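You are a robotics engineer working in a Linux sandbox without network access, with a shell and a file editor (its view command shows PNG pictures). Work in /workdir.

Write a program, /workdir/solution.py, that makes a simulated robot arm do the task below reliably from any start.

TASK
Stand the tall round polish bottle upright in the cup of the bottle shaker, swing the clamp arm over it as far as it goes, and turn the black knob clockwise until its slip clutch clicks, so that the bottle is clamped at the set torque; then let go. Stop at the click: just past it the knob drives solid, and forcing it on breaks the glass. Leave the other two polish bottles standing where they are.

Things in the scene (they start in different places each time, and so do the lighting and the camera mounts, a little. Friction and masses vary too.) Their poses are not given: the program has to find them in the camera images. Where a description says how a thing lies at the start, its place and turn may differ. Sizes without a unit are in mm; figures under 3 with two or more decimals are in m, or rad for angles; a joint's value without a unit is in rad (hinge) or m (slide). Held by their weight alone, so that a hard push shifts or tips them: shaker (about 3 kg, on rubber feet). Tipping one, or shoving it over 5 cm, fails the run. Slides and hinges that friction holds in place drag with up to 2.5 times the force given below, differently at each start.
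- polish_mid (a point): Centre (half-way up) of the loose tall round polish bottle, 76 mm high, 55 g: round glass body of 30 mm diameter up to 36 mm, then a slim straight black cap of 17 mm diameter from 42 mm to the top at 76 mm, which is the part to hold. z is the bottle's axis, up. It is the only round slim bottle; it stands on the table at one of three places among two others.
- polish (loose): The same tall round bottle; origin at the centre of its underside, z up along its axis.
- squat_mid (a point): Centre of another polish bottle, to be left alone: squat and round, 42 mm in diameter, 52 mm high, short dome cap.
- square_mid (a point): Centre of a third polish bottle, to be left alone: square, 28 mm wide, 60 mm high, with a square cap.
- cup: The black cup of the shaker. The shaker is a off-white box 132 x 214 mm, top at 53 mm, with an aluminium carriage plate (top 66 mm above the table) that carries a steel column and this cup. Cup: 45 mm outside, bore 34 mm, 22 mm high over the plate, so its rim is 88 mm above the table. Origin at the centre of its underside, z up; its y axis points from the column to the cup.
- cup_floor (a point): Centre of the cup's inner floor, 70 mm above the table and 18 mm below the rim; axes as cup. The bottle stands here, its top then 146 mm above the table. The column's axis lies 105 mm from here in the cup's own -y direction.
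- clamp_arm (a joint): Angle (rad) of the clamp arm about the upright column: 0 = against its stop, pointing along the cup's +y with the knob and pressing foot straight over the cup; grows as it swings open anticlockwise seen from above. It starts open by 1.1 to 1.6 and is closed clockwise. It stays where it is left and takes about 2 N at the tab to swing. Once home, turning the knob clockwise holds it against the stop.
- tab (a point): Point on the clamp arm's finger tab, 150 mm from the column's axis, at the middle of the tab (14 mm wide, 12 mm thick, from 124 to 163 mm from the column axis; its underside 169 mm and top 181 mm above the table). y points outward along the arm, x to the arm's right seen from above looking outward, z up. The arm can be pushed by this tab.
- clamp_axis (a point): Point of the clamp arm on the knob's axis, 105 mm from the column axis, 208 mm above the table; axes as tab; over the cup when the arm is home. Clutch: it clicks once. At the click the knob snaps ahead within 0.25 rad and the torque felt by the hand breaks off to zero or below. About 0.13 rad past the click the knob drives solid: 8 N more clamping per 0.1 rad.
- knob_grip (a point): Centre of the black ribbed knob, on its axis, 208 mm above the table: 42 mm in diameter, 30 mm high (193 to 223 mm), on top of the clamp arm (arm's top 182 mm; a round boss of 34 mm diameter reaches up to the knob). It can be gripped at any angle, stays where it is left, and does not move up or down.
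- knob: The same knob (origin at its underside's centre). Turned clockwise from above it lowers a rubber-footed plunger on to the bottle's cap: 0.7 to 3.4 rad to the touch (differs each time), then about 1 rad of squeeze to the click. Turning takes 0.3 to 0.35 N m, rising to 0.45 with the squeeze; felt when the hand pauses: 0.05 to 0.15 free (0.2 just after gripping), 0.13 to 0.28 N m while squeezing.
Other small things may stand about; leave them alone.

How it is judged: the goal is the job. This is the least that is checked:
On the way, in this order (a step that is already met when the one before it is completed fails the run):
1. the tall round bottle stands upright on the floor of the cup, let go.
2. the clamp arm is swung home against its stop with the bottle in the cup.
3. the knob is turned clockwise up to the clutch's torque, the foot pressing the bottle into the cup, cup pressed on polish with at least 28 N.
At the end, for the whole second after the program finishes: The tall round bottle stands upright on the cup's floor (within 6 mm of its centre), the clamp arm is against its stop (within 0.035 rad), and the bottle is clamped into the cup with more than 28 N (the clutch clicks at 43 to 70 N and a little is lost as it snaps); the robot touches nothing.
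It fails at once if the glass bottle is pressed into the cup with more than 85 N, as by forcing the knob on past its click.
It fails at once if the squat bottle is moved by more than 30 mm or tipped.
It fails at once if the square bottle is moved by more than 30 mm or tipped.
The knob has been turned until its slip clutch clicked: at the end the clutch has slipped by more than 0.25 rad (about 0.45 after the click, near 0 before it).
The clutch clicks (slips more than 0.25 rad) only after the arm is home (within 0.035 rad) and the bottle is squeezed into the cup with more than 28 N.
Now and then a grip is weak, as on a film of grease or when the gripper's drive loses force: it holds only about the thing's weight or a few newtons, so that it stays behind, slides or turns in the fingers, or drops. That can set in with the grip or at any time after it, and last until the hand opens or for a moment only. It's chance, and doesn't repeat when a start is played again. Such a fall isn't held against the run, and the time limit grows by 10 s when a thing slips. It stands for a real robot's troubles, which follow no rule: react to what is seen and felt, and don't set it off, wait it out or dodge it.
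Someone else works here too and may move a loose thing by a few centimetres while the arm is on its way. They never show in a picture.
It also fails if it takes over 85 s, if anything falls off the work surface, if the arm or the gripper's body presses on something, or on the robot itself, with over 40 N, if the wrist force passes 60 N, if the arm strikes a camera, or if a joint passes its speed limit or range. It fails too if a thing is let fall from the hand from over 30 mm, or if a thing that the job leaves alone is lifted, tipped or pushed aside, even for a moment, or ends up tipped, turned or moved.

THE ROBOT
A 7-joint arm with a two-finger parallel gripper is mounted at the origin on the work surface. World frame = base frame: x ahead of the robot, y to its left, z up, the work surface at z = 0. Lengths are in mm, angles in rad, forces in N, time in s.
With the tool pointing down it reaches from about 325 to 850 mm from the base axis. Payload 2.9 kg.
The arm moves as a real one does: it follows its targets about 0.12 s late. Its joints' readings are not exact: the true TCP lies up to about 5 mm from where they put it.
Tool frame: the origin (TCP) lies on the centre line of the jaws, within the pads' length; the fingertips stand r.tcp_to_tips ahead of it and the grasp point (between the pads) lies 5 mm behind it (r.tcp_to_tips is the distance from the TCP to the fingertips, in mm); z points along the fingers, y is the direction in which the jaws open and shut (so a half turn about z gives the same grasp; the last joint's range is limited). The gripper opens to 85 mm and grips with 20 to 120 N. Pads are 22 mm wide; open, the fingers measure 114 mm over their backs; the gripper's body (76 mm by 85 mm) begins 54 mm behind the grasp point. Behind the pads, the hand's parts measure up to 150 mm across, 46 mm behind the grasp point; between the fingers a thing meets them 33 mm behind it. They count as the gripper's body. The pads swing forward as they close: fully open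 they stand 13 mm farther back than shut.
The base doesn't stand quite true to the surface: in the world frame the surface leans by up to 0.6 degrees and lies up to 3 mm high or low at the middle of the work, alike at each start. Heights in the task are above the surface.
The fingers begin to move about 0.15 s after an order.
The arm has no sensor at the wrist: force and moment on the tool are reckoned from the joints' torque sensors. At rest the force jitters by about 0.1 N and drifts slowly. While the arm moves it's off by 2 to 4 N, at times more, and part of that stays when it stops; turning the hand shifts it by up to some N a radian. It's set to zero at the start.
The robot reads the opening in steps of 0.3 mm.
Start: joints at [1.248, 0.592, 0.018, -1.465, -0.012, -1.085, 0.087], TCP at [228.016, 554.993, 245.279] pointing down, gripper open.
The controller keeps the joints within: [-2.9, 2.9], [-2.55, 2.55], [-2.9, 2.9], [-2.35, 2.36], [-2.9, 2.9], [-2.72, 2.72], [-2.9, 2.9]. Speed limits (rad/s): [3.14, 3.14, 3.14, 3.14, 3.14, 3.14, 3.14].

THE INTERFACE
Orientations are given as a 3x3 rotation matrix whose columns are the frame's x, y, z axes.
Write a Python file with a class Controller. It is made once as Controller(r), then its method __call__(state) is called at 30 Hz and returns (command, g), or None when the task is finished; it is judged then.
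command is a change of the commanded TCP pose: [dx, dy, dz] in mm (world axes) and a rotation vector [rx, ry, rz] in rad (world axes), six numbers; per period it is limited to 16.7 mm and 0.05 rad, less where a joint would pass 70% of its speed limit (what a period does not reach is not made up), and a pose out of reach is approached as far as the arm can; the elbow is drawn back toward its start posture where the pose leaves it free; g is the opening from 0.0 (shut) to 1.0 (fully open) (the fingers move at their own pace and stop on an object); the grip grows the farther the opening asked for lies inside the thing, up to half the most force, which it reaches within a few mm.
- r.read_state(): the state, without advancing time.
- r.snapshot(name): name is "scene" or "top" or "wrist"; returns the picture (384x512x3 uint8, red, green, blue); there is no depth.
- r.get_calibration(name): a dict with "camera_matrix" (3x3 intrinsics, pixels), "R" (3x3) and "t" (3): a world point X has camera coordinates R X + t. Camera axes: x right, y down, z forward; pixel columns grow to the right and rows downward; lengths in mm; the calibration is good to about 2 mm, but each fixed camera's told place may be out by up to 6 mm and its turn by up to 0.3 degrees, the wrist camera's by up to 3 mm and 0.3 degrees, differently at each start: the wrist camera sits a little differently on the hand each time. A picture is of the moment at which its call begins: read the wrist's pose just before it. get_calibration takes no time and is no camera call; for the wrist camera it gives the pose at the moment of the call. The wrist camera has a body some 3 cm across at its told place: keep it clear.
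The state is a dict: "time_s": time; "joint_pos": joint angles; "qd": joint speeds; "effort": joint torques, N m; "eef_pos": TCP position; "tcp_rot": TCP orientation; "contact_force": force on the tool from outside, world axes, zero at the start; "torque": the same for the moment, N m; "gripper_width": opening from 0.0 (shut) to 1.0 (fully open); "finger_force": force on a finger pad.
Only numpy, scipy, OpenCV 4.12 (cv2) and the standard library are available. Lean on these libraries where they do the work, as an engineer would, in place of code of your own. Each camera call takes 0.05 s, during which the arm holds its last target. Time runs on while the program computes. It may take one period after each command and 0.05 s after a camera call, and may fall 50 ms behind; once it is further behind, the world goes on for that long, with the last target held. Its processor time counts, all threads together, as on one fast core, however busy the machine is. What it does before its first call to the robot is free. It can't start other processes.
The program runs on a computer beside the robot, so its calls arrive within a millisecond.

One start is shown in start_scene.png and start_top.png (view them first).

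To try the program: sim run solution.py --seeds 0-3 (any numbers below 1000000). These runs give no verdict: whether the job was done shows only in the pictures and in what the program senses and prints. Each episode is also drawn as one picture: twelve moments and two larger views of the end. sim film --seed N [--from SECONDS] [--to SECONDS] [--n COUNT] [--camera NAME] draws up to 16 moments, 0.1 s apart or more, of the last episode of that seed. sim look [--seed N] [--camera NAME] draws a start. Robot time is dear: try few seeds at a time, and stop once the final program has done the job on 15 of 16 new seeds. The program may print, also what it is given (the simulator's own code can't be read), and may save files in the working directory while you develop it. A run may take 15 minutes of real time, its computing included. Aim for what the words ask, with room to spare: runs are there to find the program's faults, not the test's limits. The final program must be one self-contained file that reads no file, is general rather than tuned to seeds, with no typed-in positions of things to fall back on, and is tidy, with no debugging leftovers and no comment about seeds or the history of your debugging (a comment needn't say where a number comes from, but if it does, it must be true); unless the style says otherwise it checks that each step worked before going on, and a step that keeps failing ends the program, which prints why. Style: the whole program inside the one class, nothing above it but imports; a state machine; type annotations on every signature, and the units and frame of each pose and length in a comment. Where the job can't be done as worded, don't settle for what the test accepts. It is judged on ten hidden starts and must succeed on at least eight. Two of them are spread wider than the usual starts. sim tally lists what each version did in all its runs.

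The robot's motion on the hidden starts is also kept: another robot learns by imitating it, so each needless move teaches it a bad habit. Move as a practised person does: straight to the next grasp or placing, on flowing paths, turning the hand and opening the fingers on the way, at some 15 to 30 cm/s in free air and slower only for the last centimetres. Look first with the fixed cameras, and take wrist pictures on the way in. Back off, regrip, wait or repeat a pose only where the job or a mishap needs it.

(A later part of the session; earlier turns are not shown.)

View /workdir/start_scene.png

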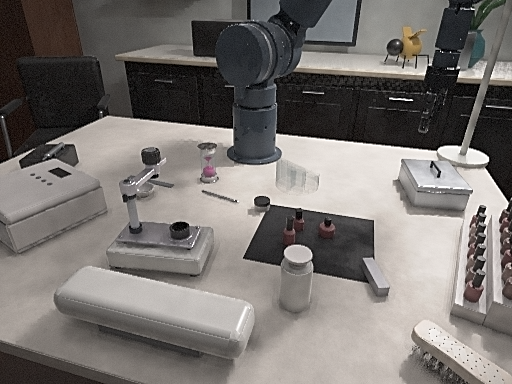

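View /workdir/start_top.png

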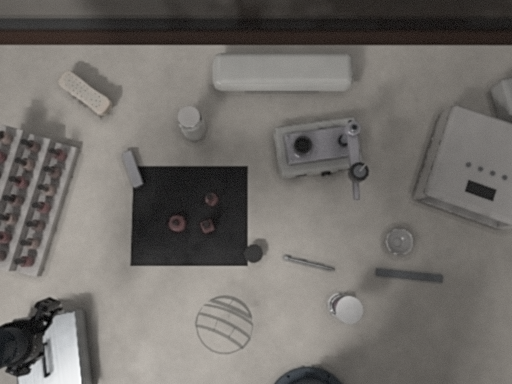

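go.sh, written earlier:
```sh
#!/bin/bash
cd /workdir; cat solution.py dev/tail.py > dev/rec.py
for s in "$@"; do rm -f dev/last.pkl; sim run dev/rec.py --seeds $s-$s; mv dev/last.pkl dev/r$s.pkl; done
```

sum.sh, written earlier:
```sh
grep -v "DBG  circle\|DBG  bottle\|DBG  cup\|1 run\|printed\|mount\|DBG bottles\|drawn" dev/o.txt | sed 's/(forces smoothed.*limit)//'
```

```bash
cd /workdir && cat -n solution.py | sed -n 1,420p
```

```bash
cd /workdir && cat -n solution.py | sed -n 420,900p
```

```bash
cd /workdir && cat dev/go.sh dev/tail.py dev/tr.py dev/sum.sh dev/pk.py dev/pl.py dev/off.py; sim tally; ls dev
```

```text
     1	from collections import Counter, deque
     2	from functools import partial
     3	from typing import Any, Callable, Generator, Optional, Union
     4	
     5	import cv2
     6	import numpy as np
     7	from scipy import ndimage
     8	from scipy.optimize import least_squares, linear_sum_assignment
     9	from scipy.spatial.transform import Rotation
    10	from scipy.stats import theilslopes
    11	
    12	
    13	class Controller:
    14	    """Stands the tall polish bottle in the shaker's cup, swings the clamp arm home and turns the knob to its click.
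    15	
    16	    States: survey -> fetch -> carry -> insert -> swing -> grip -> turn -> leave. A lost bottle leads to search and,
    17	    if it has fallen over, to stand. Each state is a generator that yields one order per period and returns the
    18	    name of the next state.
    19	
    20	    Lengths are in mm, angles in rad, forces in N and times in s, all in the world frame unless a comment says
    21	    otherwise. A pose is the TCP's [x, y, z, yaw, tilt]: yaw is the bearing of the tool's x axis (the camera's
    22	    side), tilt the lean about the jaws' axis, 0 with the tool pointing down. A bottle's place is the centre of
    23	    its underside.
    24	    """
    25	
    26	    Order = tuple[np.ndarray, float]
    27	    Steps = Generator[Order, None, Any]
    28	    Target = Union[np.ndarray, Callable[[], np.ndarray]]  # a pose, or a function giving the latest one
    29	    View = dict[str, Any]  # a picture, with the camera's and the hand's pose at that moment
    30	
    31	    PERIOD = 1 / 30  # s
    32	    LAG = 0.15  # s from an order until the arm is there
    33	    SMOOTHING = 13  # periods over which the path's corners are rounded off
    34	    STROKE = 85.0  # mm, the jaws' full opening
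    35	    FAST = 250.0  # mm/s in free air
    36	    SPIN = 1.4  # rad/s in free air
    37	    KNOB_SPIN = 0.75  # rad/s: slow enough for the hand to stop within the clutch's snap
    38	    WIND = 1.8  # rad by which the wrist is wound back for the knob, so that one grip does the whole turn
    39	    WRIST_END = 2.75  # rad, the last joint is not turned farther
    40	    CAP_GRIP = 65.0  # mm from the bottle's underside up to the TCP
    41	    RIM, CUP_DEPTH, KNOB_TOP = 88.0, 18.0, 223.0  # mm above the table, below the rim, above the table
    42	    KNOB_RADIUS, PUSH_RADIUS = 105.0, 151.0  # mm from the column's axis
    43	    MAX_TRIES = 4
    44	
    45	    def __init__(self, r: Any) -> None:
    46	        cv2.setNumThreads(1)
    47	        self.r = r
    48	        # World x, y (mm) of the 2.5 mm cells in which the shaker is sought.
    49	        self.grid = np.stack(np.meshgrid(np.arange(300, 850, 2.5), np.arange(-400, 400, 2.5), indexing="ij"), -1)
    50	        self.shapes = self._bottle_shapes()
    51	        self.state = r.read_state()
    52	
    53	        self.goal = np.r_[self.state["eef_pos"], self._bearing(self.state["tcp_rot"][:, 0]), 0.0]  # pose, unsmoothed
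    54	        self.pose = self.goal.copy()  # pose, smoothed
    55	        self._hold()
    56	        self.sent_pos, self.sent_rot = self.goal[:3].copy(), self._rotation(self.goal)  # the commanded TCP
    57	        self.history = deque([np.r_[self.state["time_s"], self.sent_pos]], 12)
    58	        self.trim = np.zeros(3)  # mm added to the command against the joints' friction
    59	        self.trim_gain = 0.3  # per period
    60	        self.sinking = False  # whether the path last led downward
    61	        self.give: Optional[Callable[[], np.ndarray]] = None  # mm by which the hand yields to the force on it
    62	        self.opening = self.STROKE  # mm
    63	        self.free_forces: list[np.ndarray] = []  # yaw and world force read while the hand was empty
    64	
    65	        self.mount = np.zeros(3)  # mm, tool frame: where the pads are seen, less where they should be
    66	        self.bottles = np.zeros((0, 3))  # places of the three bottles
    67	        self.votes = np.zeros(0)  # for each bottle, the evidence that it is the tall one
    68	        self.decoys = np.zeros((0, 3))  # places of the red things in the first pictures
    69	        self.lying = 0.0  # bearing of the fallen bottle's cap from its underside
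    70	        self.fallen = np.zeros(3)  # place of the fallen bottle
    71	        self.grasped = np.zeros(3)  # mm, tool frame: the bottle's place when it was gripped
    72	        self.held = np.zeros(3)  # mm, tool frame: its place now
    73	        self.pitch = 0.0  # how far it has turned between the pads
    74	        self.span = np.zeros(2)  # its red extent in the wrist picture when it was gripped (see _red_span)
    75	        self.cup = np.zeros(3)  # centre of the cup's rim
    76	        self.cup_weight = np.diag([0, 0, 1 / 3 ** 2])  # 1 / mm^2: how sure that is; at first only the height is known
    77	        self.carry_yaw = 0.0  # the hand's yaw over the cup
    78	        self.knob = np.zeros(3)  # centre of the knob's top
    79	        self.column = np.zeros(2)  # x, y of the column's axis
    80	        self.cup_seen = self.knob_seen = False  # by the wrist camera
    81	        self.turned = 0.0  # how far the knob has been turned
    82	
    83	        self.failures: Counter[str] = Counter()
    84	        self.states = {"survey": self._survey, "fetch": self._fetch, "carry": self._carry, "insert": self._insert,
    85	                       "swing": self._swing, "grip": self._grip, "turn": self._turn, "leave": self._leave,
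    86	                       "search": self._search, "stand": self._stand}
    87	        self.name = "survey"
    88	        self.steps = self._survey()
    89	
    90	    def __call__(self, state: dict[str, Any]) -> Optional[Order]:
    91	        self.state = state
    92	        while self.name != "end":
    93	            try:
    94	                return next(self.steps)
    95	            except StopIteration as finished:
    96	                self.name = finished.value
    97	                if self.name != "end":
    98	                    self.steps = self.states[self.name]()
    99	        return None
   100	
   101	    def _retry(self, why: str, then: str, tries: int = MAX_TRIES) -> str:
   102	        """Name of the state that follows a failed check: `then`, or the end if this keeps happening."""
   103	        self.failures[why] += 1
   104	        spent = self.failures[why] >= tries
   105	        print(f"{self.state['time_s']:.1f} s: {why}; {'giving up' if spent else 'trying again'}")
   106	        return "end" if spent else then
   107	
   108	    # ---------------------------------------------------------------- states
   109	
   110	    def _survey(self) -> Steps:
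   111	        """Find the things with the fixed cameras, and true up the wrist camera on the open pads."""
   112	        yield self._tick()
   113	        top, scene = self._look("top"), self._look("scene")
   114	        self.mount = np.zeros(3)
   115	        self.mount = self._find_pads(self._look("wrist"))
   116	        if not self._find_bottles(top, scene):
   117	            return self._retry("the three bottles were not found", "survey")
   118	        if not self._find_shaker(top, scene):
   119	            return self._retry("the shaker was not found", "survey")
   120	        return "fetch"
   121	
   122	    def _fetch(self) -> Steps:
   123	        """Grip the tall bottle's cap from above, keeping it in sight all the way in."""
   124	        self.opening = 48.0
   125	        aimed = self._bottle().copy()
   126	        self._face_cup(aimed)
   127	        poses = [np.r_[aimed[:2], self.CAP_GRIP, self.carry_yaw + turn, 0] for turn in np.arange(-1.5, 1.6, 0.25)]
   128	        yaw = self._best_pose(poses, self.carry_yaw)[3]
   129	
   130	        def over(z: float) -> np.ndarray:
   131	            return np.r_[self._bottle()[:2], z, yaw, 0.0]
   132	
   133	        def displaced() -> bool:
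   134	            return np.linalg.norm(self._bottle() - aimed) > 8
   135	
   136	        yield from self._go(partial(over, 135), self.FAST, watch=self._track_bottles)
   137	        aimed, pressed = self._bottle().copy(), self._press_guard(12)
   138	
   139	        def trouble() -> bool:
   140	            return displaced() or pressed()
   141	
   142	        stopped = yield from self._go(partial(over, self.CAP_GRIP), 110, watch=self._track_bottles, every=6, stop=trouble)
   143	        stopped = stopped or (yield from self._arrive(partial(over, self.CAP_GRIP), 8, stop=trouble))
   144	        if not stopped:
   145	            self._track_bottles()
   146	        if stopped or displaced():
   147	            self._halt()
   148	            yield from self._go(self._at_height(max(self.goal[2], 115)), 150)
   149	            return self._retry("the bottle was not where expected", "fetch" if displaced() else "search", 6)
   150	        yield from self._arrive(partial(over, self.CAP_GRIP), 1.5, 3.5)
   151	        if not (yield from self._close(17)):
   152	            yield from self._open(48)
   153	            return self._retry("the cap was not gripped firmly", "search")
   154	        self.grasped = self.state["tcp_rot"].T @ (self._bottle() - self.state["eef_pos"]) * [1, 0, 1]
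   155	        self.held, self.pitch = self.grasped.copy(), 0.0
   156	        self.span = self._red_span(self._look("wrist"))
   157	        return "carry"
   158	
   159	    def _carry(self) -> Steps:
   160	        """Lift the bottle and bring it over the cup, watching both."""
   161	        lifted = self._at_height(self.CAP_GRIP + 85)
   162	        for target, speed in [(lifted, 200), *self._detour(lifted), (partial(self._over_cup, 36), self.FAST)]:
   163	            if (yield from self._go(target, speed, watch=self._track_carry, every=5, stop=self._empty)):
   164	                return self._retry("the bottle slipped out", "search")
   165	        if (yield from self._go(partial(self._over_cup, 20), 70, watch=self._track_carry, every=3, stop=self._empty)):
   166	            return self._retry("the bottle slipped out", "search")
   167	        if not self.cup_seen:
   168	            yield from self._view_cup()
   169	        return "insert" if self.cup_seen else self._retry("the cup was not seen from close by", "end", 1)
   170	
   171	    def _insert(self) -> Steps:
   172	        """Lower the bottle by feel to the cup's floor and let go; if it meets the rim, try again a little to one side."""
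   173	        aside = np.zeros(2)  # mm, world x and y
   174	
   175	        def over(height: float) -> np.ndarray:
   176	            return self._over_cup(height) + np.r_[aside, 0, 0, 0]
   177	
   178	        def touched() -> bool:
   179	            return pressed() or self._empty()
   180	
   181	        for attempt in range(9):
   182	            pressed = self._press_guard(6)
   183	            stopped = yield from self._go(partial(over, 9), 55, stop=touched)
   184	            stopped = stopped or (yield from self._go(partial(over, 5), 16, stop=touched))
   185	            stopped = stopped or (yield from self._arrive(partial(over, 5), 1.3, 6, stop=touched))
   186	            free = self.state["contact_force"]
   187	            stopped = stopped or (yield from self._go(partial(over, -self.CUP_DEPTH - 12), 16, stop=touched))
   188	            self._halt()
   189	            if self._empty() or not stopped:
   190	                yield from self._open(48)
   191	                return self._retry("the bottle slipped out", "search")
   192	            underside = self.state["eef_pos"] + self.state["tcp_rot"] @ self.held
   193	            print("DBG floor", (underside - self.cup).round(1), self.cup.round(1), (self.state["contact_force"] - free).round(1))
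   194	            if underside[2] < self.cup[2] - 7:
   195	                yield from self._open(48, 28)
   196	                return "swing"
   197	            print(f"{self.state['time_s']:.1f} s: the bottle touched the rim")
   198	            push = (self.state["contact_force"] - free)[:2]  # the rim's rounded edge pushes toward the cup's centre
   199	            if attempt == 0 and np.linalg.norm(push) > 1.5:
   200	                aside[:] = 2.0 * push / np.linalg.norm(push)
   201	            else:
   202	                aside[:] = (2.0 + 0.35 * attempt) * self._unit(self.carry_yaw + np.pi + 2.4 * attempt)
   203	            clear = self._at_height(self.goal[2] + 7)
   204	            yield from self._go(clear, 40)
   205	            yield from self._arrive(clear, 3)
   206	            self._track_carry()
   207	        return self._retry("the bottle does not go into the cup", "end", 1)
   208	
   209	    def _swing(self) -> Steps:
   210	        """Push the tab round with the back of one open finger until the pad feels the stop."""
   211	        home = self._arm_bearings()[0]
   212	        yaw = float(np.clip(self._bearing(self.cup) + self.WIND, home, home + 0.6))
   213	        standing: list[bool] = []
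   214	
   215	        def watch() -> None:
   216	            view = self._look("wrist")
   217	            if not any(standing):
   218	                standing.append(self._in_cup(view))
   219	            if self._fit_knob(view) and not self.failures["the clamp arm is not home"]:
   220	                self._place_column()
   221	
   222	        def behind(gap: float, height: float) -> np.ndarray:
   223	            return self._pusher(self._arm_bearings()[1], gap, height, yaw)
   224	
   225	        yield from self._go(np.r_[self.goal[:2], self.knob[2] + 17, self.goal[3] + 0.3 * (yaw - self.goal[3]), 0], self.FAST)
   226	        self.opening = self.STROKE
   227	        yield from self._go(partial(behind, 16, 22), self.FAST, watch=watch, every=7)
   228	        if not any(standing):
   229	            return self._retry("the bottle is not seen standing in the cup", "search")
   230	        pressed = self._press_guard(12)
   231	        if (yield from self._go(partial(behind, 12, -51), 160, watch=watch, every=6, stop=pressed)):
   232	            self._halt()
   233	            return self._retry("the finger met something beside the tab", "swing")
   234	
   235	        home, start = self._arm_bearings()
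   236	        drags: list[float] = []
   237	
   238	        def at_stop() -> bool:
   239	            force = self.state["finger_force"]  # the mean of both pads: half the push
   240	            if force > 0.3:
   241	                drags.append(force)
   242	            near = abs(self._wrap(self._bearing(self._pad() - self.column) - home)) < 0.3
   243	            return force > 8 or (near and len(drags) > 5 and force > np.median(drags) + 0.6)
   244	
   245	        legs = [(self._pusher(start, 0, -51, yaw), 70)]
   246	        legs += [(self._pusher(a, 0, -51, yaw), 170) for a in np.arange(start - 0.11, home + 0.15, -0.11)]
   247	        legs += [(self._pusher(home + 0.045, 0, -51, yaw), 60), (self._pusher(home - 0.09, 0, -51, yaw), 13)]
   248	        stopped = False
   249	        for target, speed in legs:
   250	            stopped = stopped or (yield from self._go(target, speed, stop=at_stop))
   251	        print("DBG stop", stopped, round(np.median(drags), 2), round(float((self.state["eef_pos"] - self._pusher(home, 0, 0, yaw)[:3])[:2] @ self._unit(home + np.pi / 2)), 1), round(home, 2), round(start - home, 2))
   252	        self._halt()
   253	        self.goal[:2] += 1.5 * self._unit(home + np.pi / 2)
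   254	        self._hold()
   255	        self.knob[:2], self.knob_seen = self.cup[:2], False
   256	        yield from self._go(self.goal + np.r_[8 * self._unit(home + np.pi / 2), 6, 0, 0], 120)
   257	        return "grip" if stopped else self._retry("the clamp arm's stop was not felt", "grip")
   258	
   259	    def _grip(self) -> Steps:
   260	        """Hop over the knob with the wrist wound back, check that the arm is home, and centre the jaws on the knob."""
   261	        yaw = max(self._bearing(self.cup) + self.WIND, self.goal[3])
   262	
   263	        def over(height: float) -> np.ndarray:
   264	            return np.r_[self.knob + [0, 0, height], yaw, 0.0]
   265	
   266	        yield from self._go(self._at_height(self.knob[2] + 20), 200)
   267	        yield from self._go(partial(over, 22), 160, watch=self._track_knob, every=7)
   268	        yield from self._arrive(partial(over, 22), 25)
   269	        self._track_knob()
   270	        if not self.knob_seen:
   271	            return self._retry("the knob was not seen over the cup", "grip")
   272	        home, now = self._arm_bearings()
   273	        print("DBG home", round(now - home, 3))
   274	        if now - home > 0.07:
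   275	            return self._retry("the clamp arm is not home", "swing")
   276	        self.opening = 62.0
   277	        yield from self._go(partial(over, -13), 90)
   278	        yield from self._arrive(partial(over, -13), 12)
   279	        self._track_knob()
   280	        yield from self._arrive(partial(over, -13), 0.8, 3.5)
   281	        return "turn"
   282	
   283	    def _turn(self) -> Steps:
   284	        """Turn the knob until its torque breaks off, and let go. The knob's pointer tells a click from a slipping grip."""
   285	        self.give, self.trim_gain = self._yielding(), 0.12
   286	        firm = yield from self._close(42)
   287	        gripped, start = self._pointer(self._look("wrist")), self._hand_yaw()
   288	        unloaded = self._unload_guard()
   289	
   290	        def weak() -> bool:
   291	            return self.state["finger_force"] < 15
   292	
   293	        def finished() -> bool:
   294	            return unloaded() or weak()
   295	
   296	        broke_off = False
   297	        if firm:
   298	            self._hold(smoothing=5)
   299	            end = self.goal - [0, 0, 0, self.WRIST_END - self.state["joint_pos"][6], 0]
   300	            broke_off = (yield from self._go(end, self.FAST, self.KNOB_SPIN, stop=finished)) and not weak()
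   301	            self._hold(self.pose)
   302	            yield self._tick()
   303	        stopped = self._pointer(self._look("wrist"))
   304	        yield from self._open(62, 50)
   305	        self.give, self.trim_gain = None, 0.3
   306	        released = self._pointer(self._look("wrist"))
   307	
   308	        # Once let go, the knob springs ahead of the hand if the clutch has clicked, and back if it has not.
   309	        snap, ahead = self._wrap(stopped - released), self._wrap(gripped - released)
   310	        self.turned += start - self._hand_yaw() + ahead
   311	        print(f"DBG turned {self.turned:.2f} {broke_off} snap {snap:.3f} ahead {ahead:.3f} q7 {self.state['joint_pos'][6]:.2f}")
   312	        if firm and self.turned > 0.9 and (snap > 0.05 or ahead > (-0.02 if broke_off else 0.05)):
   313	            return "leave"
   314	        if self.turned > 5.5:
   315	            return self._retry("the clutch does not click", "end", 1)
   316	        yaw = max(self.goal[3], self._bearing(self.cup) + self.WIND - self.turned)
   317	        centred = np.r_[self.knob - [0, 0, 13], yaw, 0.0]
   318	        yield from self._go(centred, 60)
   319	        yield from self._arrive(centred, 0.8, 3.5)
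   320	        return self._retry("the knob needs a new grip", "turn", 6)
   321	
   322	    def _leave(self) -> Steps:
   323	        """Lift the open hand clear of the knob."""
   324	        clear = self._at_height(self.knob[2] + 45)
   325	        yield from self._go(clear, 160)
   326	        yield from self._arrive(clear, 3)
   327	        print(f"done: the clutch clicked after {self.turned:.1f} rad")
   328	        self._track_knob()  # DBG
   329	        return "end"
   330	
   331	    def _search(self) -> Steps:
   332	        """Find the bottle again after a mishap, and see whether it is in the cup, stands or lies."""
   333	        self.opening = max(self.opening, 48.0)
   334	        self._hold(self.pose)
   335	        last = self.state["eef_pos"].copy()
   336	        above = np.r_[self.goal[:2], max(self.goal[2], 150), self.goal[3], 0]
   337	        yield from self._go(above, 200)
   338	        yield from self._arrive(above, 5)
   339	        view = self._look("wrist")
   340	        if self._in_cup(view):
   341	            return "swing"
   342	        place = self._stray([view, self._look("scene"), self._look("top")], last)
   343	        for _ in range(8):
   344	            if place is None:
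   345	                break
   346	            above = np.r_[place[:2], 150, self.goal[3], 0]
   347	            if self._path_clearance(self.goal, above) < 15:
   348	                above[2] = self.KNOB_TOP + 30
   349	                yield from self._go(self._at_height(above[2]), 200)
   350	            if np.linalg.norm(above[:2] - self.goal[:2]) > 30:
   351	                yield from self._go(above, self.FAST)
   352	                yield from self._arrive(above, 5)
   353	            else:
   354	                yield from self._wait(5)
   355	            view = self._look("wrist")
   356	            before, place = place, self._stray([view], place)
   357	            if place is not None and np.linalg.norm(place - before) < 2:
   358	                red = self._redness(view)
   359	                upright, _ = self._match(view, red, place, *self.shapes[0])
   360	                fallen = self._fit_fallen(view, red, place, np.arange(0, 2 * np.pi, np.pi / 8))
   361	                print("DBG search", place, upright, fallen, self.fallen, self.lying)
   362	                if max(upright, fallen) < 0.8:
   363	                    break
   364	                if fallen > upright:
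   365	                    return "stand"
   366	                self._bottle()[:] = place
   367	                return "fetch"
   368	        return self._retry("the bottle is not seen at rest on the table", "search")
   369	
   370	    def _stand(self) -> Steps:
   371	        """Take the fallen bottle by its cap with the hand aslant, and stand it up where it first stood."""
   372	        self.opening = 40.0
   373	
   374	        def at_cap(lean: float, flip: int, back: float) -> np.ndarray:
   375	            yaw = self.lying + np.pi * (flip > 0)
   376	            yaw = self._bearing(self.fallen) + self._wrap(yaw - self._bearing(self.fallen))
   377	            pose = np.r_[self.fallen[:2] + 62 * self._unit(self.lying), 21, yaw, -flip * lean]
   378	            pose[:3] -= back * self._rotation(pose).as_matrix()[:, 2]
   379	            return pose
   380	
   381	        def merit(way: tuple[float, int]) -> float:
   382	            pose = at_cap(*way, 0)
   383	            room = self._path_clearance(at_cap(*way, 60), pose)
   384	            return min(room, 15) + 10 * way[0] + way[1] - 40 * max(abs(pose[3] - self._bearing(self.fallen)) - 2.0, 0)
   385	
   386	        def watch() -> None:
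   387	            view = self._look("wrist")
   388	            middle = self.fallen[:2] + 20 * self._unit(self.lying)
   389	            place = self._stray([view], np.r_[middle, 0])
   390	            if place is not None and self._unhidden(view, place + self.shapes[0][0]).mean() > 0.9:
   391	                self._fit_fallen(view, self._redness(view), place, np.array([self.lying]))
   392	
   393	        lean, flip = max([(lean, flip) for lean in (np.pi / 4, np.pi / 6) for flip in (1, -1)], key=merit)
   394	        if self._path_clearance(at_cap(lean, flip, 60), at_cap(lean, flip, 0)) < 0:
   395	            return self._retry("the fallen bottle lies too close to other things", "end", 1)
   396	        yield from self._go(np.r_[at_cap(lean, flip, 60)[:2], self.goal[2], at_cap(lean, flip, 60)[3:]], self.FAST, 1.0)
   397	        yield from self._go(partial(at_cap, lean, flip, 50), 160)
   398	        yield from self._arrive(partial(at_cap, lean, flip, 50), 6)
   399	        watch()
   400	        pressed = self._press_guard(10)
   401	        yield from self._go(partial(at_cap, lean, flip, 8), 70, stop=pressed)
   402	        if (yield from self._go(partial(at_cap, lean, flip, 0), 20, stop=pressed)):
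   403	            self._halt()
   404	        else:
   405	            yield from self._arrive(partial(at_cap, lean, flip, 0), 1.5, 3, stop=pressed)
   406	        if not (yield from self._close(17)):
   407	            yield from self._open(40)
   408	            return self._retry("the fallen bottle was not gripped", "search")
   409	
   410	        self.held = self.state["tcp_rot"].T @ (self.fallen - self.state["eef_pos"]) * [1, 0, 1]
   411	        ways = [np.r_[self._bottle(), yaw, flip * (np.pi / 2 - lean)]
   412	                for yaw in self._bearing(self._bottle()) + np.arange(-2.0, 2.1, 0.25)]
   413	        for pose in ways:
   414	            pose[:3] -= self._rotation(pose).apply(self.held)
   415	        down = self._best_pose(ways, self.goal[3])
   416	        for target, speed in ((self._at_height(130), 150), (down + [0, 0, 75, 0, 0], 200), (down + [0, 0, 9, 0, 0], 100)):
   417	            if (yield from self._go(target, speed, 0.9, stop=self._empty)):
   418	                return self._retry("the bottle slipped out", "search")
   419	        yield from self._arrive(down + [0, 0, 9, 0, 0], 3)
   420	        yield from self._go(down - [0, 0, 10, 0, 0], 14, stop=self._press_guard(5))
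```

```text
   420	        yield from self._go(down - [0, 0, 10, 0, 0], 14, stop=self._press_guard(5))
   421	        self._halt()
   422	        yield from self._open(48)
   423	        yield from self._go(self.goal + np.r_[-35 * self.state["tcp_rot"][:, 2] + [0, 0, 25], 0, 0], 120)
   424	        yield from self._go(np.r_[self._bottle()[:2], 150, self.goal[3], 0], 200, 1.0)
   425	        yield from self._wait(self.SMOOTHING)
   426	        return "search"
   427	
   428	    # ---------------------------------------------------------------- geometry
   429	
   430	    @staticmethod
   431	    def _unit(bearing: Any) -> np.ndarray:
   432	        return np.stack([np.cos(bearing), np.sin(bearing)], -1)
   433	
   434	    @staticmethod
   435	    def _bearing(vector: np.ndarray) -> float:
   436	        return float(np.arctan2(vector[1], vector[0]))
   437	
   438	    @staticmethod
   439	    def _wrap(angle: float) -> float:
   440	        return (angle + np.pi) % (2 * np.pi) - np.pi
   441	
   442	    @staticmethod
   443	    def _rotation(pose: np.ndarray) -> Rotation:
   444	        return Rotation.from_euler("ZYX", [pose[3], pose[4], np.pi])
   445	
   446	    def _bottle(self) -> np.ndarray:
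   447	        """Place of the tall bottle on the table."""
   448	        return self.bottles[self.votes.argmax()]
   449	
   450	    def _at_height(self, z: float) -> np.ndarray:
   451	        """The present goal, moved up or down to world z (mm)."""
   452	        return np.r_[self.goal[:2], z, self.goal[3:]]
   453	
   454	    def _face_cup(self, start: np.ndarray) -> None:
   455	        """Choose the carrying yaw so that, coming from `start`, the cup shows beside the bottle in the wrist picture."""
   456	        self.carry_yaw = self._wrap(self._bearing(self.cup[:2] - start[:2]) + 1.65)
   457	
   458	    def _over_cup(self, height: float, aside: tuple[float, float] = (0, 0)) -> np.ndarray:
   459	        """Pose with the held bottle upright, its underside `height` mm over the rim and `aside` (mm, tool x, y) off centre."""
   460	        pose = np.r_[self.cup + [0, 0, height], self.carry_yaw, self.pitch]
   461	        pose[:3] -= self._rotation(pose).apply(self.held - [*aside, 0])
   462	        return pose
   463	
   464	    def _place_column(self) -> None:
   465	        """The column is equally far from the cup and from the knob, which stands open anticlockwise."""
   466	        chord = (self.knob - self.cup)[:2]
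   467	        rise = np.sqrt(self.KNOB_RADIUS ** 2 - chord @ chord / 4)
   468	        self.column = self.cup[:2] + chord / 2 + rise * self._unit(self._bearing(chord) + np.pi / 2)
   469	
   470	    def _arm_bearings(self) -> tuple[float, float]:
   471	        """Bearings of the clamp arm from the column: at its stop, and now."""
   472	        home = self._bearing(self.cup[:2] - self.column)
   473	        return home, home + self._wrap(self._bearing(self.knob[:2] - self.column) - home)
   474	
   475	    def _pusher(self, bearing: float, gap: float, height: float, yaw: float) -> np.ndarray:
   476	        """Pose with one open pad `gap` mm behind the tab of an arm at `bearing`, the TCP `height` mm over the knob's top."""
   477	        behind, across = self._unit(bearing + np.pi / 2), self._unit(yaw + np.pi / 2)
   478	        pad_depth = 11 * abs(behind @ self._unit(yaw)) + 6 * abs(behind @ across)  # mm from the pad's centre to its corner
   479	        pad = self.column + self.PUSH_RADIUS * self._unit(bearing) + (7 + pad_depth + gap) * behind
   480	        return np.r_[pad + 47 * across, self.knob[2] + height, yaw, 0.0]
   481	
   482	    def _pad(self) -> np.ndarray:
   483	        """World x, y of the pushing pad's centre."""
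   484	        return (self.state["eef_pos"] + 47 * self.state["tcp_rot"][:, 1])[:2]
   485	
   486	    def _clearance(self, pose: np.ndarray) -> float:
   487	        """Least distance (mm) from the half-open hand at `pose` to the shaker and the bottles to be left alone."""
   488	        # Spheres: tool x, y, z and radius of the pads, the knuckles, the body and the camera.
   489	        hand = np.array([(0, 27, 0, 13), (0, -27, 0, 13), (0, 32, -24, 16), (0, -32, -24, 16), (0, 42, -58, 24),
   490	                         (0, -42, -58, 24), (0, 0, -100, 48), (0, 0, -160, 48), (0, 0, -230, 60), (77, -6, -128, 22)])
   491	        along, arm = (self._unit(bearing) for bearing in self._arm_bearings())
   492	        # Upright cylinders: world x, y, radius and top.
   493	        things = [(*self.knob[:2], 21, 223), (*(self.column + 150 * arm), 15, 181), (*self.column, 20, 195), (*self.cup[:2], 23, 88)]
   494	        things += [(*(self.column + d * along), 70, 66) for d in (20, 65, 110)]
   495	        for place in np.delete(self.bottles, self.votes.argmax(), 0):
   496	            things += [(*place[:2], 21, 32), (*place[:2], 11, 60)]
   497	        things = np.array(things)
   498	        centres = (self._rotation(pose).apply(hand[:, :3]) + pose[:3])[:, None]
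   499	        beside = np.linalg.norm(centres[..., :2] - things[:, :2], axis=2) - things[:, 2]
   500	        above = centres[..., 2] - things[:, 3]
   501	        return float((np.hypot(np.maximum(beside, 0), np.maximum(above, 0)) - hand[:, 3:]).min())
   502	
   503	    def _path_clearance(self, start: np.ndarray, end: np.ndarray) -> float:
   504	        return min(self._clearance(pose) for pose in np.linspace(start, end, 12))
   505	
   506	    def _best_pose(self, poses: list[np.ndarray], yaw: float) -> np.ndarray:
   507	        """Of the poses with room around the hand, the one nearest to `yaw`."""
   508	        return poses[int(np.argmax([min(self._clearance(pose), 20) - 6 * abs(pose[3] - yaw) for pose in poses]))]
   509	
   510	    def _detour(self, start: np.ndarray) -> list[tuple[np.ndarray, float]]:
   511	        """A pose and speed that lead round the open clamp arm, if it is in the straight way to the cup."""
   512	        end = self._over_cup(36)
   513	        if self._path_clearance(start, end) > min(20, self._clearance(end) - 3):
   514	            return []
   515	        via = end[:2] + 110 * self._unit(self._arm_bearings()[0])
   516	        self._face_cup(via)
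   517	        print("DBG detour")
   518	        return [(np.r_[via, end[2], self.carry_yaw, 0], self.FAST)]
   519	
   520	    # ---------------------------------------------------------------- motion
   521	
   522	    def _tick(self) -> Order:
   523	        """The next order: the smoothed goal, plus a trim for what the arm falls short of its earlier orders."""
   524	        self.trail.append(self.goal.copy())
   525	        pose = self.window @ np.array(self.trail)
   526	        if abs(pose[2] - self.pose[2]) > 0.05:
   527	            self.sinking = pose[2] < self.pose[2]
   528	        self.pose = pose
   529	        now, past = self.state["time_s"], np.array(self.history)
   530	        due = np.array([np.interp(now - self.LAG, past[:, 0], past[:, axis]) for axis in (1, 2, 3)])
   531	        calm = 1 / (1 + (np.linalg.norm(self.sent_pos - due) / 8) ** 2)
   532	        shortfall = np.clip(due - self.state["eef_pos"] + (self.give() if self.give else 0), -15, 15)
   533	        self.trim += np.clip(self.trim_gain * calm * (shortfall - self.trim), -0.6, 0.6)
   534	
   535	        shift = self.pose[:3] + self.trim - self.sent_pos
   536	        if self.sinking and not self.give and 0 < shift[2] < 3:
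   537	            shift[2] = 0.0  # backing up in a descent would make the joints stick twice
   538	        shift *= 16.0 / max(np.linalg.norm(shift), 16.0)
   539	        turn = (self._rotation(self.pose) * self.sent_rot.inv()).as_rotvec()
   540	        turn *= 0.049 / max(np.linalg.norm(turn), 0.049)
   541	        self.sent_pos = self.sent_pos + shift
   542	        self.sent_rot = Rotation.from_rotvec(turn) * self.sent_rot
   543	        self.history.append(np.r_[now, self.sent_pos])
   544	        if self.state["finger_force"] < 0.1 and abs(self.pose[4]) < 0.05:
   545	            self.free_forces.append(np.r_[self._hand_yaw(), self.state["contact_force"]])
   546	        return np.r_[shift, turn], self.opening / self.STROKE
   547	
   548	    def _go(self, target: Target, speed: float, spin: float = SPIN, watch: Optional[Callable[[], Any]] = None,
   549	            every: int = 10, stop: Optional[Callable[[], bool]] = None) -> Steps:
   550	        """Run the goal straight to `target` at `speed` (mm/s) and `spin` (rad/s), calling `watch` every so many periods.
   551	
   552	        Returns True if `stop` cut it short. The arm is still under way at the end, so the next leg blends in.
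   553	        """
   554	        count, periods = 0, np.inf
   555	        while periods > 1:
   556	            count += 1
   557	            if stop and stop():
   558	                return True
   559	            if watch and count % every == 0:
   560	                watch()
   561	            rest = (target() if callable(target) else target) - self.goal
   562	            periods = max(np.linalg.norm(rest[:3]) / speed, np.linalg.norm(rest[3:]) / spin) / self.PERIOD
   563	            self.goal = self.goal + rest / max(periods, 1.0)
   564	            yield self._tick()
   565	        return False
   566	
   567	    def _arrive(self, target: Target, within: float, height: Optional[float] = None,
   568	                stop: Optional[Callable[[], bool]] = None) -> Steps:
   569	        """Let the arm catch up until it is `within` mm of `target` sideways and `height` mm (by default the same) in z."""
   570	        before = np.zeros(3)
   571	        for count in range(40):
   572	            if stop and stop():
   573	                return True
   574	            self.goal = (target() if callable(target) else target).copy()
   575	            miss = self.goal[:3] - self.state["eef_pos"]
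   576	            actual = Rotation.from_matrix(self.state["tcp_rot"])
   577	            askew = (self._rotation(self.goal) * actual.inv()).magnitude() > max(0.04, within / 100)
   578	            drift = 3 * (miss - before)[:2] if count else np.zeros(2)  # mm in the next three periods
   579	            if max(np.linalg.norm(miss[:2]), np.linalg.norm(miss[:2] + drift)) < within and abs(miss[2]) < (height or within) \
   580	                    and not askew and (count or within > 2):
   581	                break
   582	            before = miss
   583	            if askew and count == 20:
   584	                self.sent_rot = actual  # the joints' speed limits have swallowed part of the turn
   585	            yield self._tick()
   586	        return False
   587	
   588	    def _wait(self, periods: int) -> Steps:
   589	        for _ in range(periods):
   590	            yield self._tick()
   591	
   592	    def _hold(self, pose: Optional[np.ndarray] = None, smoothing: int = SMOOTHING) -> None:
   593	        """Drop the rest of the path and stay at `pose`, by default the goal. New paths are smoothed over so many periods."""
   594	        self.goal = (self.goal if pose is None else pose).copy()
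   595	        self.trail = deque([self.goal.copy()] * smoothing, smoothing)
   596	        self.window = np.hanning(smoothing + 2)[1:-1] / np.hanning(smoothing + 2).sum()
   597	
   598	    def _halt(self) -> None:
   599	        """Stay where the arm really is, taking back the travel that is already ordered."""
   600	        self._hold(np.r_[self.state["eef_pos"], self.pose[3:]])
   601	
   602	    def _close(self, width: float) -> Steps:
   603	        """Shut the jaws; returns whether they hold something about `width` mm wide firmly."""
   604	        self.opening = 0.0
   605	        for count in range(30):
   606	            yield self._tick()
   607	            if self.state["finger_force"] > 40 or (count > 6 and self._empty()):
   608	                break
   609	        yield self._tick()
   610	        return self.state["finger_force"] > 15 and abs(self.state["gripper_width"] * self.STROKE - width) < 6
   611	
   612	    def _open(self, width: float, enough: Optional[float] = None) -> Steps:
   613	        """Open the jaws to `width` mm, and wait until they are `enough` mm apart (by default nearly all of it)."""
   614	        self.opening = width
   615	        for _ in range(30):
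   616	            yield self._tick()
   617	            if self.state["gripper_width"] * self.STROKE > (enough or width - 8):
   618	                return
   619	
   620	    # ---------------------------------------------------------------- touch
   621	
   622	    def _empty(self) -> bool:
   623	        """Whether the shut jaws have lost the cap."""
   624	        return self.state["gripper_width"] * self.STROKE < 9
   625	
   626	    def _hand_yaw(self) -> float:
   627	        """The hand's measured yaw, counted through whole turns like the pose's."""
   628	        return self.pose[3] + self._wrap(self._bearing(self.state["tcp_rot"][:, 0]) - self.pose[3])
   629	
   630	    def _unload_guard(self) -> Callable[[], bool]:
   631	        """A test for the torque on the steadily turning hand having broken off.
   632	
   633	        The moment reading can be as noisy as the click is large. But the wrist gives a little under its load, and so
   634	        the hand leaps ahead of its steady turn by a few mrad, which the joints' readings show cleanly.
   635	        """
   636	        track: deque[tuple[float, float]] = deque(maxlen=3)  # time and yaw
   637	
   638	        def unloaded() -> bool:
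   639	            track.append((self.state["time_s"], self._hand_yaw()))
   640	            elapsed, turned = np.subtract(track[-1], track[0])
   641	            return -turned - self.KNOB_SPIN * elapsed > 0.001
   642	        return unloaded
   643	
   644	    def _press_guard(self, limit: float) -> Callable[[], bool]:
   645	        """A test for the upward force on the hand having risen by `limit` N from now."""
   646	        rest = self.state["contact_force"][2]
   647	
   648	        def pressed() -> bool:
   649	            return self.state["contact_force"][2] - rest > limit
   650	        return pressed
   651	
   652	    def _yielding(self) -> Callable[[], np.ndarray]:
   653	        """A function giving how far (mm) the hand should yield to the knob, while holding the arm lightly to its stop.
   654	
   655	        The force reading has an offset that turns with the hand; it is estimated from the readings in free air.
   656	        """
   657	        samples = np.array(self.free_forces)
   658	        phases, forces = np.exp(1j * samples[:, 0]), samples[:, 1] + 1j * samples[:, 2]
   659	        turning = np.linalg.lstsq(np.c_[phases, np.ones(len(phases))], forces, rcond=None)[0][0]
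   660	        fixed, vertical = (forces - turning * phases)[-10:].mean(), samples[-10:, 3].mean()
   661	        fixed += 2.0 * np.exp(1j * (self._arm_bearings()[0] + np.pi / 2))  # N from the stop
   662	
   663	        def give() -> np.ndarray:
   664	            offset = fixed + turning * np.exp(1j * self._hand_yaw())
< truncated lines 246-274 >
...693	    def _scale(view: View, point: np.ndarray) -> float:
   694	        """Pixels per mm at a world point."""
   695	        return view["focal"] / ((point - view["eye"]) @ view["lens"][2])
   696	
   697	    @staticmethod
   698	    def _sample(image: np.ndarray, pixels: np.ndarray) -> np.ndarray:
   699	        return cv2.remap(image, pixels.astype(np.float32), None, cv2.INTER_LINEAR, borderMode=cv2.BORDER_REPLICATE)
   700	
   701	    @staticmethod
   702	    def _grey(view: View) -> np.ndarray:
   703	        return cv2.GaussianBlur(cv2.cvtColor(view["rgb"], cv2.COLOR_RGB2GRAY), (0, 0), 0.7)
   704	
   705	    @staticmethod
   706	    def _redness(view: View) -> np.ndarray:
   707	        """Red less the other colours, as a share of the picture's white."""
   708	        some = view["rgb"][::8, ::8].reshape(-1, 3)
   709	        white = np.median(some[some.sum(1) >= np.percentile(some.sum(1), 75)], 0)
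   710	        return cv2.GaussianBlur(cv2.transform(view["rgb"], np.array([[1.0, -0.5, -0.5]]) / white), (0, 0), 0.7)
   711	
   712	    def _unhidden(self, view: View, points: np.ndarray, holding: bool = False) -> np.ndarray:
   713	        """Which world points lie in the wrist picture, clear of the fingers and the held bottle."""
   714	        half = view["width"] / 2
   715	        tips = 14 - 13 * (half / 42.5) ** 2.5  # mm ahead of the TCP
   716	        solids = []  # corners in mm, tool frame
   717	        for side in (-1, 1):
   718	            solids.append([(x, side * (half + y), tips + z) for x in (-10, 10) for y, z in ((0, 0), (8, 0), (0, -38), (12, -38))])
   719	            solids.append([(x, side * y, z) for x in (-12, 9)
   720	                           for y, z in ((half + 1, tips - 42), (half + 30, tips - 42), (70, -70), (14, -70))])
   721	        if holding:
   722	            solids.append(self.held - self.shapes[0][0])
   723	        clear = np.zeros(view["rgb"].shape[:2], np.uint8)
   724	        clear[4:322, 4:-4] = 1  # the palm fills the rows below
   725	        for solid in solids:
   726	            corners = self._project(view, np.array(solid) @ view["rot"].T + view["tcp"])
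   727	            cv2.fillConvexPoly(clear, cv2.convexHull(corners.astype(np.int32)), 0)
   728	        return self._sample(cv2.erode(clear, np.ones((3, 3))), self._project(view, points)[None])[0] > 0
   729	
   730	    def _fit_outline(self, view: View, image: np.ndarray, model: Callable[[np.ndarray], np.ndarray], along: np.ndarray,
   731	                     guess: np.ndarray, spans: tuple[int, ...], gamma: float) -> tuple[np.ndarray, float]:
   732	        """Fit the world points `model(values)` to edges in `image`; returns the values and the share that fits.
   733	
   734	        `along` is the outline's direction at each point, with the brighter side on its left. Each round seeks the
   735	        edges within `spans` pixels. Undoing the picture's `gamma` keeps bright things from seeming too big.
   736	        """
   737	        values = np.array(guess, float)
   738	        for span in spans:
   739	            points = model(values)
   740	            pixels = self._project(view, points)
   741	            tangent = self._project(view, points + 0.1 * along) - pixels
   742	            normal = tangent[:, ::-1] * [1, -1] / np.linalg.norm(tangent, axis=1, keepdims=True)
   743	            steps = np.arange(-span - 1, span + 1.01, 0.25)
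   744	            profile = self._sample(image, pixels[:, None] + steps[:, None] * normal[:, None]) ** gamma
   745	            rise = ndimage.gaussian_filter1d(profile[:, 8:] - profile[:, :-8], 1.5)
   746	            edges = pixels + steps[4:-4][rise.argmax(1), None] * normal
   747	            weight = np.clip(rise.max(1) / max(np.median(rise.max(1)), 1e-6), 0, 1)
   748	
   749	            def misses(trial: np.ndarray) -> np.ndarray:
   750	                return weight * ((self._project(view, model(trial)) - edges) * normal).sum(1)
   751	            fit = least_squares(misses, np.r_[values], loss="cauchy", f_scale=0.6, x_scale="jac", max_nfev=12, ftol=1e-3)
   752	            values = fit.x
   753	        return values, float(np.mean((abs(fit.fun) < 0.8 * weight) & (weight > 0.3)))
   754	
   755	    def _match(self, view: View, red: np.ndarray, place: np.ndarray, body: np.ndarray, cap: np.ndarray) -> tuple[float, np.ndarray]:
   756	        """Best correlation of a bottle's red silhouette with the picture near `place`, and the place that gives it."""
   757	        centre = place + body.mean(0)
   758	        middle = self._project(view, centre)
   759	        half = int(36 * self._scale(view, centre)) + 2  # pixels
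   760	        model = np.zeros((4 * (2 * half + 1),) * 2, np.uint8)
   761	        for part, value in ((body, 255), (cap, 0)):
   762	            corners = (self._project(view, place + part) - middle + half + 0.5) * 4 - 0.5
   763	            cv2.fillConvexPoly(model, cv2.convexHull(np.rint(corners * 16).astype(np.int32)), value, shift=4)
   764	        zoom, margin = (2, 6) if half < 25 else (1, 10)
   765	        model = cv2.resize(model, None, fx=zoom / 4, fy=zoom / 4, interpolation=cv2.INTER_AREA).astype(np.float32)
   766	        patch = cv2.getRectSubPix(red, (2 * (half + margin) + 1,) * 2, tuple(middle.tolist()))
   767	        scores = cv2.matchTemplate(cv2.resize(patch, None, fx=zoom, fy=zoom), cv2.GaussianBlur(model, (0, 0), 1.1 * zoom),
   768	                                   cv2.TM_CCOEFF_NORMED)
   769	        _, best, _, pixel = cv2.minMaxLoc(scores)
   770	        return best, place + self._on_plane(view, middle + np.array(pixel) / zoom - margin, centre[2]) - centre
   771	
   772	    # ---------------------------------------------------------------- the hand and the shaker in the pictures
   773	
   774	    def _find_pads(self, view: View) -> np.ndarray:
   775	        """Where the open pads are seen, less where they should be (mm, tool frame): the wrist camera's mounting error."""
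   776	        edges = (((9.7, 47.5, 1), (9.7, 44, 1)), ((8, 42.5, 1), (-8, 42.5, 1)), ((-9.7, 42.5, -3), (-9.7, 42.5, -21)))
   777	        lines = [(np.linspace(a, b, 10) * [1, side, 1], side) for side in (-1, 1) for a, b in edges]
   778	        points = np.vstack([line for line, _ in lines]) @ view["rot"].T
   779	        along = np.vstack([-side * np.gradient(line, axis=0) for line, side in lines]) @ view["rot"].T
   780	        place, share = self._fit_outline(view, self._grey(view), partial(np.add, points), along, view["tcp"], (9, 5, 3), 1.8)
   781	        error = view["rot"].T @ (place - view["tcp"])
   782	        print("DBG mount", error, share)
   783	        return error if share > 0.6 and abs(error).max() < 6 else np.zeros(3)
   784	
   785	    def _dark_discs(self, view: View, z: float, inner: float, outer: float) -> np.ndarray:
   786	        """For each cell at height z, how much darker it is `inner` mm away than `outer` mm away, all the way round."""
   787	        cells = np.dstack([self.grid, np.full(self.grid.shape[:2], z)])
   788	        plan = cv2.GaussianBlur(self._sample(np.log(self._grey(view) + 20), self._project(view, cells)), (0, 0), 0.8)
   789	        contrast = [np.roll(plan, np.rint(outer / 2.5 * way).astype(int), (0, 1))
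   790	                    - np.roll(plan, np.rint(inner / 2.5 * way).astype(int), (0, 1))
   791	                    for way in self._unit(np.arange(12) * np.pi / 6)]
   792	        return np.mean(contrast, 0) - 0.6 * np.std(contrast, 0)
   793	
   794	    def _find_shaker(self, top: View, scene: View) -> bool:
   795	        """Cup and knob are two dark discs, the right way apart, on which both fixed cameras agree at their heights."""
   796	        found = []
   797	        for upper, middle in ((85, 80), (215, 208)):  # mm above the table
   798	            from_above = self._dark_discs(top, upper, 16.5, 29)
   799	            from_aside = ndimage.maximum_filter(self._dark_discs(scene, middle, 12, 42), 9)
   800	            peaks = (from_above == ndimage.maximum_filter(from_above, 13)) & (from_above > 0.03)
   801	            found.append((self.grid[peaks], (np.minimum(from_above, from_aside) + 0.2 * (from_above + from_aside))[peaks]))
   802	        (cups, cup_scores), (knobs, knob_scores) = found
   803	        apart = np.linalg.norm(cups[:, None] - knobs, axis=2)
   804	        scores = np.where((apart > 85) & (apart < 175), cup_scores[:, None] + knob_scores, 0)
   805	        if scores.size == 0 or scores.max() < 0.3:
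   806	            return False
   807	        i, j = np.unravel_index(scores.argmax(), scores.shape)
   808	        self.cup, self.knob = np.r_[cups[i], self.RIM], np.r_[knobs[j], self.KNOB_TOP]
   809	        self._place_column()
   810	        print("DBG shaker", self.cup, self.knob, scores.max(), self._arm_bearings())
   811	        return True
   812	
   813	    def _fit_circle(self, view: View, centre: np.ndarray, radius: float, sign: int, arc: float, reach: float,
   814	                    holding: bool = False) -> Optional[tuple[np.ndarray, float]]:
   815	        """Centre of a level circle within `reach` mm of `centre`, from the `arc` of it that is farthest from the camera.
   816	
   817	        `sign` is 1 if it is brighter inside, -1 if darker. Its size in the picture gives its height. The share
   818	        of it that fits is returned as well.
   819	        """
   820	        angles = self._bearing(centre - view["eye"]) + np.linspace(-arc / 2, arc / 2, 48, endpoint=False)
   821	        ring = np.c_[self._unit(angles), np.zeros(len(angles))]
   822	        if self._unhidden(view, centre + radius * ring, holding).mean() < 0.8:
   823	            return None
   824	        grey = self._grey(view)
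   825	        shade = np.log(grey + 20)
   826	        steps = np.arange(-reach, reach + 0.1, 1.5)
   827	        tries = centre + np.stack(np.meshgrid(steps, steps, [0.0]), -1).reshape(-1, 1, 3)
   828	        inside, outside = (self._sample(shade, self._project(view, tries + (radius + d) * ring[::2])) for d in (-2, 2))
   829	        guess = tries[np.minimum(sign * (inside - outside), 0.25).mean(1).argmax(), 0]
   830	        ring = ring[self._unhidden(view, guess + radius * ring, holding)]
   831	        if len(ring) < 0.85 * len(angles):
   832	            return None
   833	        along = sign * np.cross([0, 0, 1], ring)
   834	        found, share = self._fit_outline(view, grey, partial(np.add, radius * ring), along, guess, (3, 2, 1), 1.8)
   835	        print("DBG  circle", radius, found.round(1), round(share, 2), view["tcp"].round(1))
   836	        return (found, share) if share > 0.65 and abs(found[2] - centre[2]) < 12 else None
   837	
   838	    def _fit_cup(self, view: View) -> None:
   839	        """Update the cup from a wrist picture, and move the rest of the shaker with it.
   840	
   841	        A picture is sure of the direction to the cup and less so of its distance, so the pictures are weighed that way.
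   842	        """
   843	        fit = self._fit_circle(view, self.cup, 22.5, -1, 4.0, 9 if self.cup_seen else 36, holding=True)
   844	        if fit is None:
   845	            return
   846	        found, share = fit
   847	        ray = (found - view["eye"]) / np.linalg.norm(found - view["eye"])
   848	        weight = (np.eye(3) - np.outer(ray, ray)) / 0.7 ** 2 + np.outer(ray, ray) * (share ** 4 / 2.5) ** 2  # 1 / mm^2
   849	        self.cup_weight = self.cup_weight * np.outer([0.6, 0.6, 0.9], [0.6, 0.6, 0.9]) + weight
   850	        shift = np.linalg.solve(self.cup_weight, weight @ (found - self.cup))
   851	        self.cup, self.knob, self.column = self.cup + shift, self.knob + shift, self.column + shift[:2]
   852	        self.cup_seen = True
   853	        print("DBG  cup", self.cup.round(1))
   854	
   855	    def _view_cup(self) -> Steps:
   856	        """Hold the bottle out of the way for a clear look at the cup."""
   857	        beside = self._over_cup(36) + np.r_[70 * self._unit(self.carry_yaw + np.pi / 2), 0, 0, 0]
   858	        yield from self._go(beside, 150)
   859	        yield from self._arrive(beside, 5)
   860	        self._fit_cup(self._look("wrist"))
   861	        yield from self._go(partial(self._over_cup, 30), 150)
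   862	
   863	    def _fit_knob(self, view: View) -> bool:
   864	        """Update the knob from the grey disc on its top."""
   865	        fit = self._fit_circle(view, self.knob, 13.0, 1, 2 * np.pi, 9 if self.knob_seen else 24)
   866	        if fit is None or fit[1] < 0.75:
   867	            return False
   868	        self.knob, self.knob_seen = fit[0], True
   869	        return True
   870	
   871	    def _track_knob(self) -> None:
   872	        self._fit_knob(self._look("wrist"))
   873	
   874	    def _pointer(self, view: View) -> float:
   875	        """Bearing of the white line on the gripped knob, from the hand's yaw."""
   876	        self._fit_knob(view)
   877	        radii, angles = np.arange(3, 17.0, 0.5), np.radians(np.arange(360))  # mm from the knob's axis
   878	        rings = self.knob + radii[:, None, None] * np.c_[self._unit(angles), np.zeros(360)]
   879	        grey = self._grey(view)
   880	        shades = self._sample(np.log(grey + 20), self._project(view, rings))
   881	        ridge = np.mean([shade - np.maximum(np.roll(shade, side), np.roll(shade, -side))
   882	                         for shade, side in zip(shades, np.rint(np.degrees(2.6 / radii)).astype(int))], 0)
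   883	        rough = angles[ndimage.gaussian_filter1d(ridge, 2, mode="wrap").argmax()]
   884	        across = np.arange(-4, 4.01, 0.1)  # mm
   885	        strip = radii[:, None, None] * self._unit(rough) + across[:, None] * self._unit(rough + np.pi / 2)
   886	        shades = self._sample(grey, self._project(view, self.knob + np.pad(strip, ((0, 0), (0, 0), (0, 1)))))
   887	        line = np.maximum(shades - 0.7 * shades.max(1, keepdims=True) - 0.3 * shades.min(1, keepdims=True), 1e-9)
   888	        slope = theilslopes(line @ across / line.sum(1), radii).slope
   889	        return rough + np.arctan(slope) - self._bearing(view["rot"][:, 0])
   890	
   891	    # ---------------------------------------------------------------- the bottles in the pictures
   892	
   893	    def _bottle_shapes(self) -> list[tuple[np.ndarray, np.ndarray]]:
   894	        """Corners (mm, from the bottle's place) of body and cap: the tall bottle, the squat one, the square one at six turns."""
   895	        def solid(profile: list[tuple[float, float]], corners: int = 16, turn: float = 0.0) -> np.ndarray:
   896	            ring = self._unit(turn + np.arange(corners) * 2 * np.pi / corners)
   897	            return np.vstack([np.c_[radius * ring, np.full(corners, z)] for radius, z in profile])
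   898	
   899	        return [(solid([(15, 0), (15, 36), (8.5, 42)]), solid([(8.5, 42), (8.5, 76)])),
   900	                (solid([(21, 0), (21, 22), (8.5, 32)]), solid([(8.5, 32), (8.5, 50)])),
```

```text
#!/bin/bash
cd /workdir; cat solution.py dev/tail.py > dev/rec.py
for s in "$@"; do rm -f dev/last.pkl; sim run dev/rec.py --seeds $s-$s; mv dev/last.pkl dev/r$s.pkl; done


import pickle as _pk
_Base = Controller
class _R:
    def __init__(s, r): s.r = r; s.f = open('/workdir/dev/last.pkl', 'wb'); s.tcp_to_tips = r.tcp_to_tips
    def put(s, x): _pk.dump(x, s.f); s.f.flush()
    def read_state(s): return s.r.read_state()
    def get_calibration(s, n): return s.r.get_calibration(n)
    def snapshot(s, n):
        st = s.r.read_state(); c = s.r.get_calibration(n); im = s.r.snapshot(n); s.put((n, im, c, st)); return im
class Controller(_Base):
    def __init__(s, r):
        super().__init__(_R(r))
    def __call__(s, st):
        o = super().__call__(st)
        s.r.put(dict(st, tag=s.name, ref=s.pose[:3].copy(), trim=s.trim.copy(), goal=s.goal.copy(), g=s.opening, mount=s.mount))
        return o
import sys;from ld import *
log,_=load(sys.argv[1]);a,b=map(float,sys.argv[2:4]);k=int(sys.argv[4]) if len(sys.argv)>4 else 1
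for l in [l for l in log if a<=l['time_s']<=b][::k]:
    R=l['tcp_rot'];m=R.T@l['torque'];F=l['contact_force'];mc=m-np.cross([.014,-.043,.167],R.T@F)
    print(f"{l['time_s']:.2f} {l['tag']}",l['eef_pos'].round(1),'e',(l['ref']-l['eef_pos']).round(1),'F',F.round(1),f"mz {m[2]:.2f} e7 {l['effort'][6]:.2f} yaw {np.arctan2(R[1,0],R[0,0]):.3f} w {l['gripper_width']*85:.1f} {l['finger_force']:.1f}")
grep -v "DBG  circle\|DBG  bottle\|DBG  cup\|1 run\|printed\|mount\|DBG bottles\|drawn" dev/o.txt | sed 's/(forces smoothed.*limit)//'
import sys;from ld import *
for n in sys.argv[1:]:
    log,_=load('r'+n);o={}
    for l in log:
        f=np.linalg.norm(l['contact_force'])
        if f>o.get(l['tag'],(0,))[0]: o[l['tag']]=(round(f),round(l['time_s'],1))
    print(n,o)
import sys,cv2;from ld import *
rows=[]
for n in sys.argv[1:]:
    log,_=load('r'+n);L=[l for l in log if l['tag'] in('turn','leave')];t=np.array([l['time_s'] for l in L]);t-=t[0]
    im=np.full((300,1800,3),255,np.uint8)
    def pl(y,c,s=1,o=150): cv2.polylines(im,[np.c_[t*240,o-y*s].astype(np.int32)],False,c,1,cv2.LINE_AA)
    for k in range(-4,5): cv2.line(im,(0,150+k*30),(1800,150+k*30),(225,225,225) if k else (120,120,120))
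    mz=np.array([-l['torque']@l['tcp_rot'][:,2] for l in L]);pl(mz,(0,0,255),150)
    yaw=np.unwrap([np.arctan2(l['tcp_rot'][1,0],l['tcp_rot'][0,0]) for l in L]);v=-np.gradient(yaw,t);m=abs(v-.75)<.08
    if m.any():
        r=np.r_[0,0,yaw[:-2]-yaw[2:]-.75*(t[2:]-t[:-2])];pl(np.clip(r,-.004,1),(255,0,0),30000)
    pl(np.array([np.linalg.norm(l['contact_force']) for l in L]),(0,160,0),3,299)
    pl(np.array([l['finger_force'] for l in L]),(180,180,0),.5,299)
    cv2.putText(im,n,(5,20),0,.7,0);rows.append(im)
cv2.imwrite('dev/m.png',np.vstack(rows))
import sys,pickle,time,glob,numpy as np
sys.path.insert(0,'/workdir')
from solution import Controller
np.set_printoptions(precision=2,suppress=True,linewidth=200)
class F:
    def __init__(s,d): s.d=d
    def read_state(s): return s.d['state']
    def get_calibration(s,n): return s.d[n][1]
    def snapshot(s,n): return s.d[n][0]
if __name__=='__main__':
  for k in range(len(glob.glob('dev/s*.pkl'))-1):
    d=pickle.load(open(f'dev/s{k}.pkl','rb'));c=Controller(F(d));t=time.process_time();next(c.steps,None);print(k,time.process_time()-t)
def ctl(name):
    from ld import load
    log,pics=load(name);c=Controller(F({'state':log[0]}));c.mount=log[-1]['mount'];return c,log,pics
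def view(c,p):
    c.r=F({'state':p[3],p[0]:(p[1],p[2])});return c._look(p[0])
version 1, dev/probe.py: 8 runs, on seeds 0-7; peak wrist force 0 N, highest fall 0 mm, largest shift of a thing to be left alone 0 mm
version 2, dev/survey.py: 1 runs, on seeds 0; peak wrist force 2 N, highest fall 0 mm, largest shift of a thing to be left alone 0 mm
version 3, dev/rec.py: 1 runs, on seeds 0; peak wrist force 60 N, highest fall 0 mm, largest shift of a thing to be left alone 0 mm
version 4, dev/rec.py: 1 runs, on seeds 0; peak wrist force 28 N, highest fall 0 mm, largest shift of a thing to be left alone 0 mm
version 5, dev/rec.py: 1 runs, on seeds 0; peak wrist force 13 N, highest fall 0 mm, largest shift of a thing to be left alone 0 mm
version 6, dev/rec.py: 4 runs, on seeds 1-4; peak wrist force 23 N, highest fall 0 mm, largest shift of a thing to be left alone 0 mm
version 7, dev/rec.py: 4 runs, on seeds 1-2,4-5; peak wrist force 29 N, highest fall 1 mm, largest shift of a thing to be left alone 0 mm
version 8, dev/rec.py: 4 runs, on seeds 4-7; peak wrist force 45 N, highest fall 0 mm, largest shift of a thing to be left alone 0 mm
The program as it stands hasn't run.
S.png
T.png
b.py
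b2.py
base.py
fix.py
go.sh
ld.py
m.png
mont.py
o.txt
off.py
pk.py
pl.py
pm.py
probe.py
r0.pkl
r1.pkl
r2.pkl
r3.pkl
r4.pkl
r5.pkl
r6.pkl
r7.pkl
rec.py
s0.pkl
s1.pkl
s2.pkl
s3.pkl
s4.pkl
s5.pkl
s6.pkl
s7.pkl
sum.sh
survey.pkl
survey.py
t.py
t2.py
tail.py
tr.py
v.py
v2.py
w.png
z.py
z2.py
```

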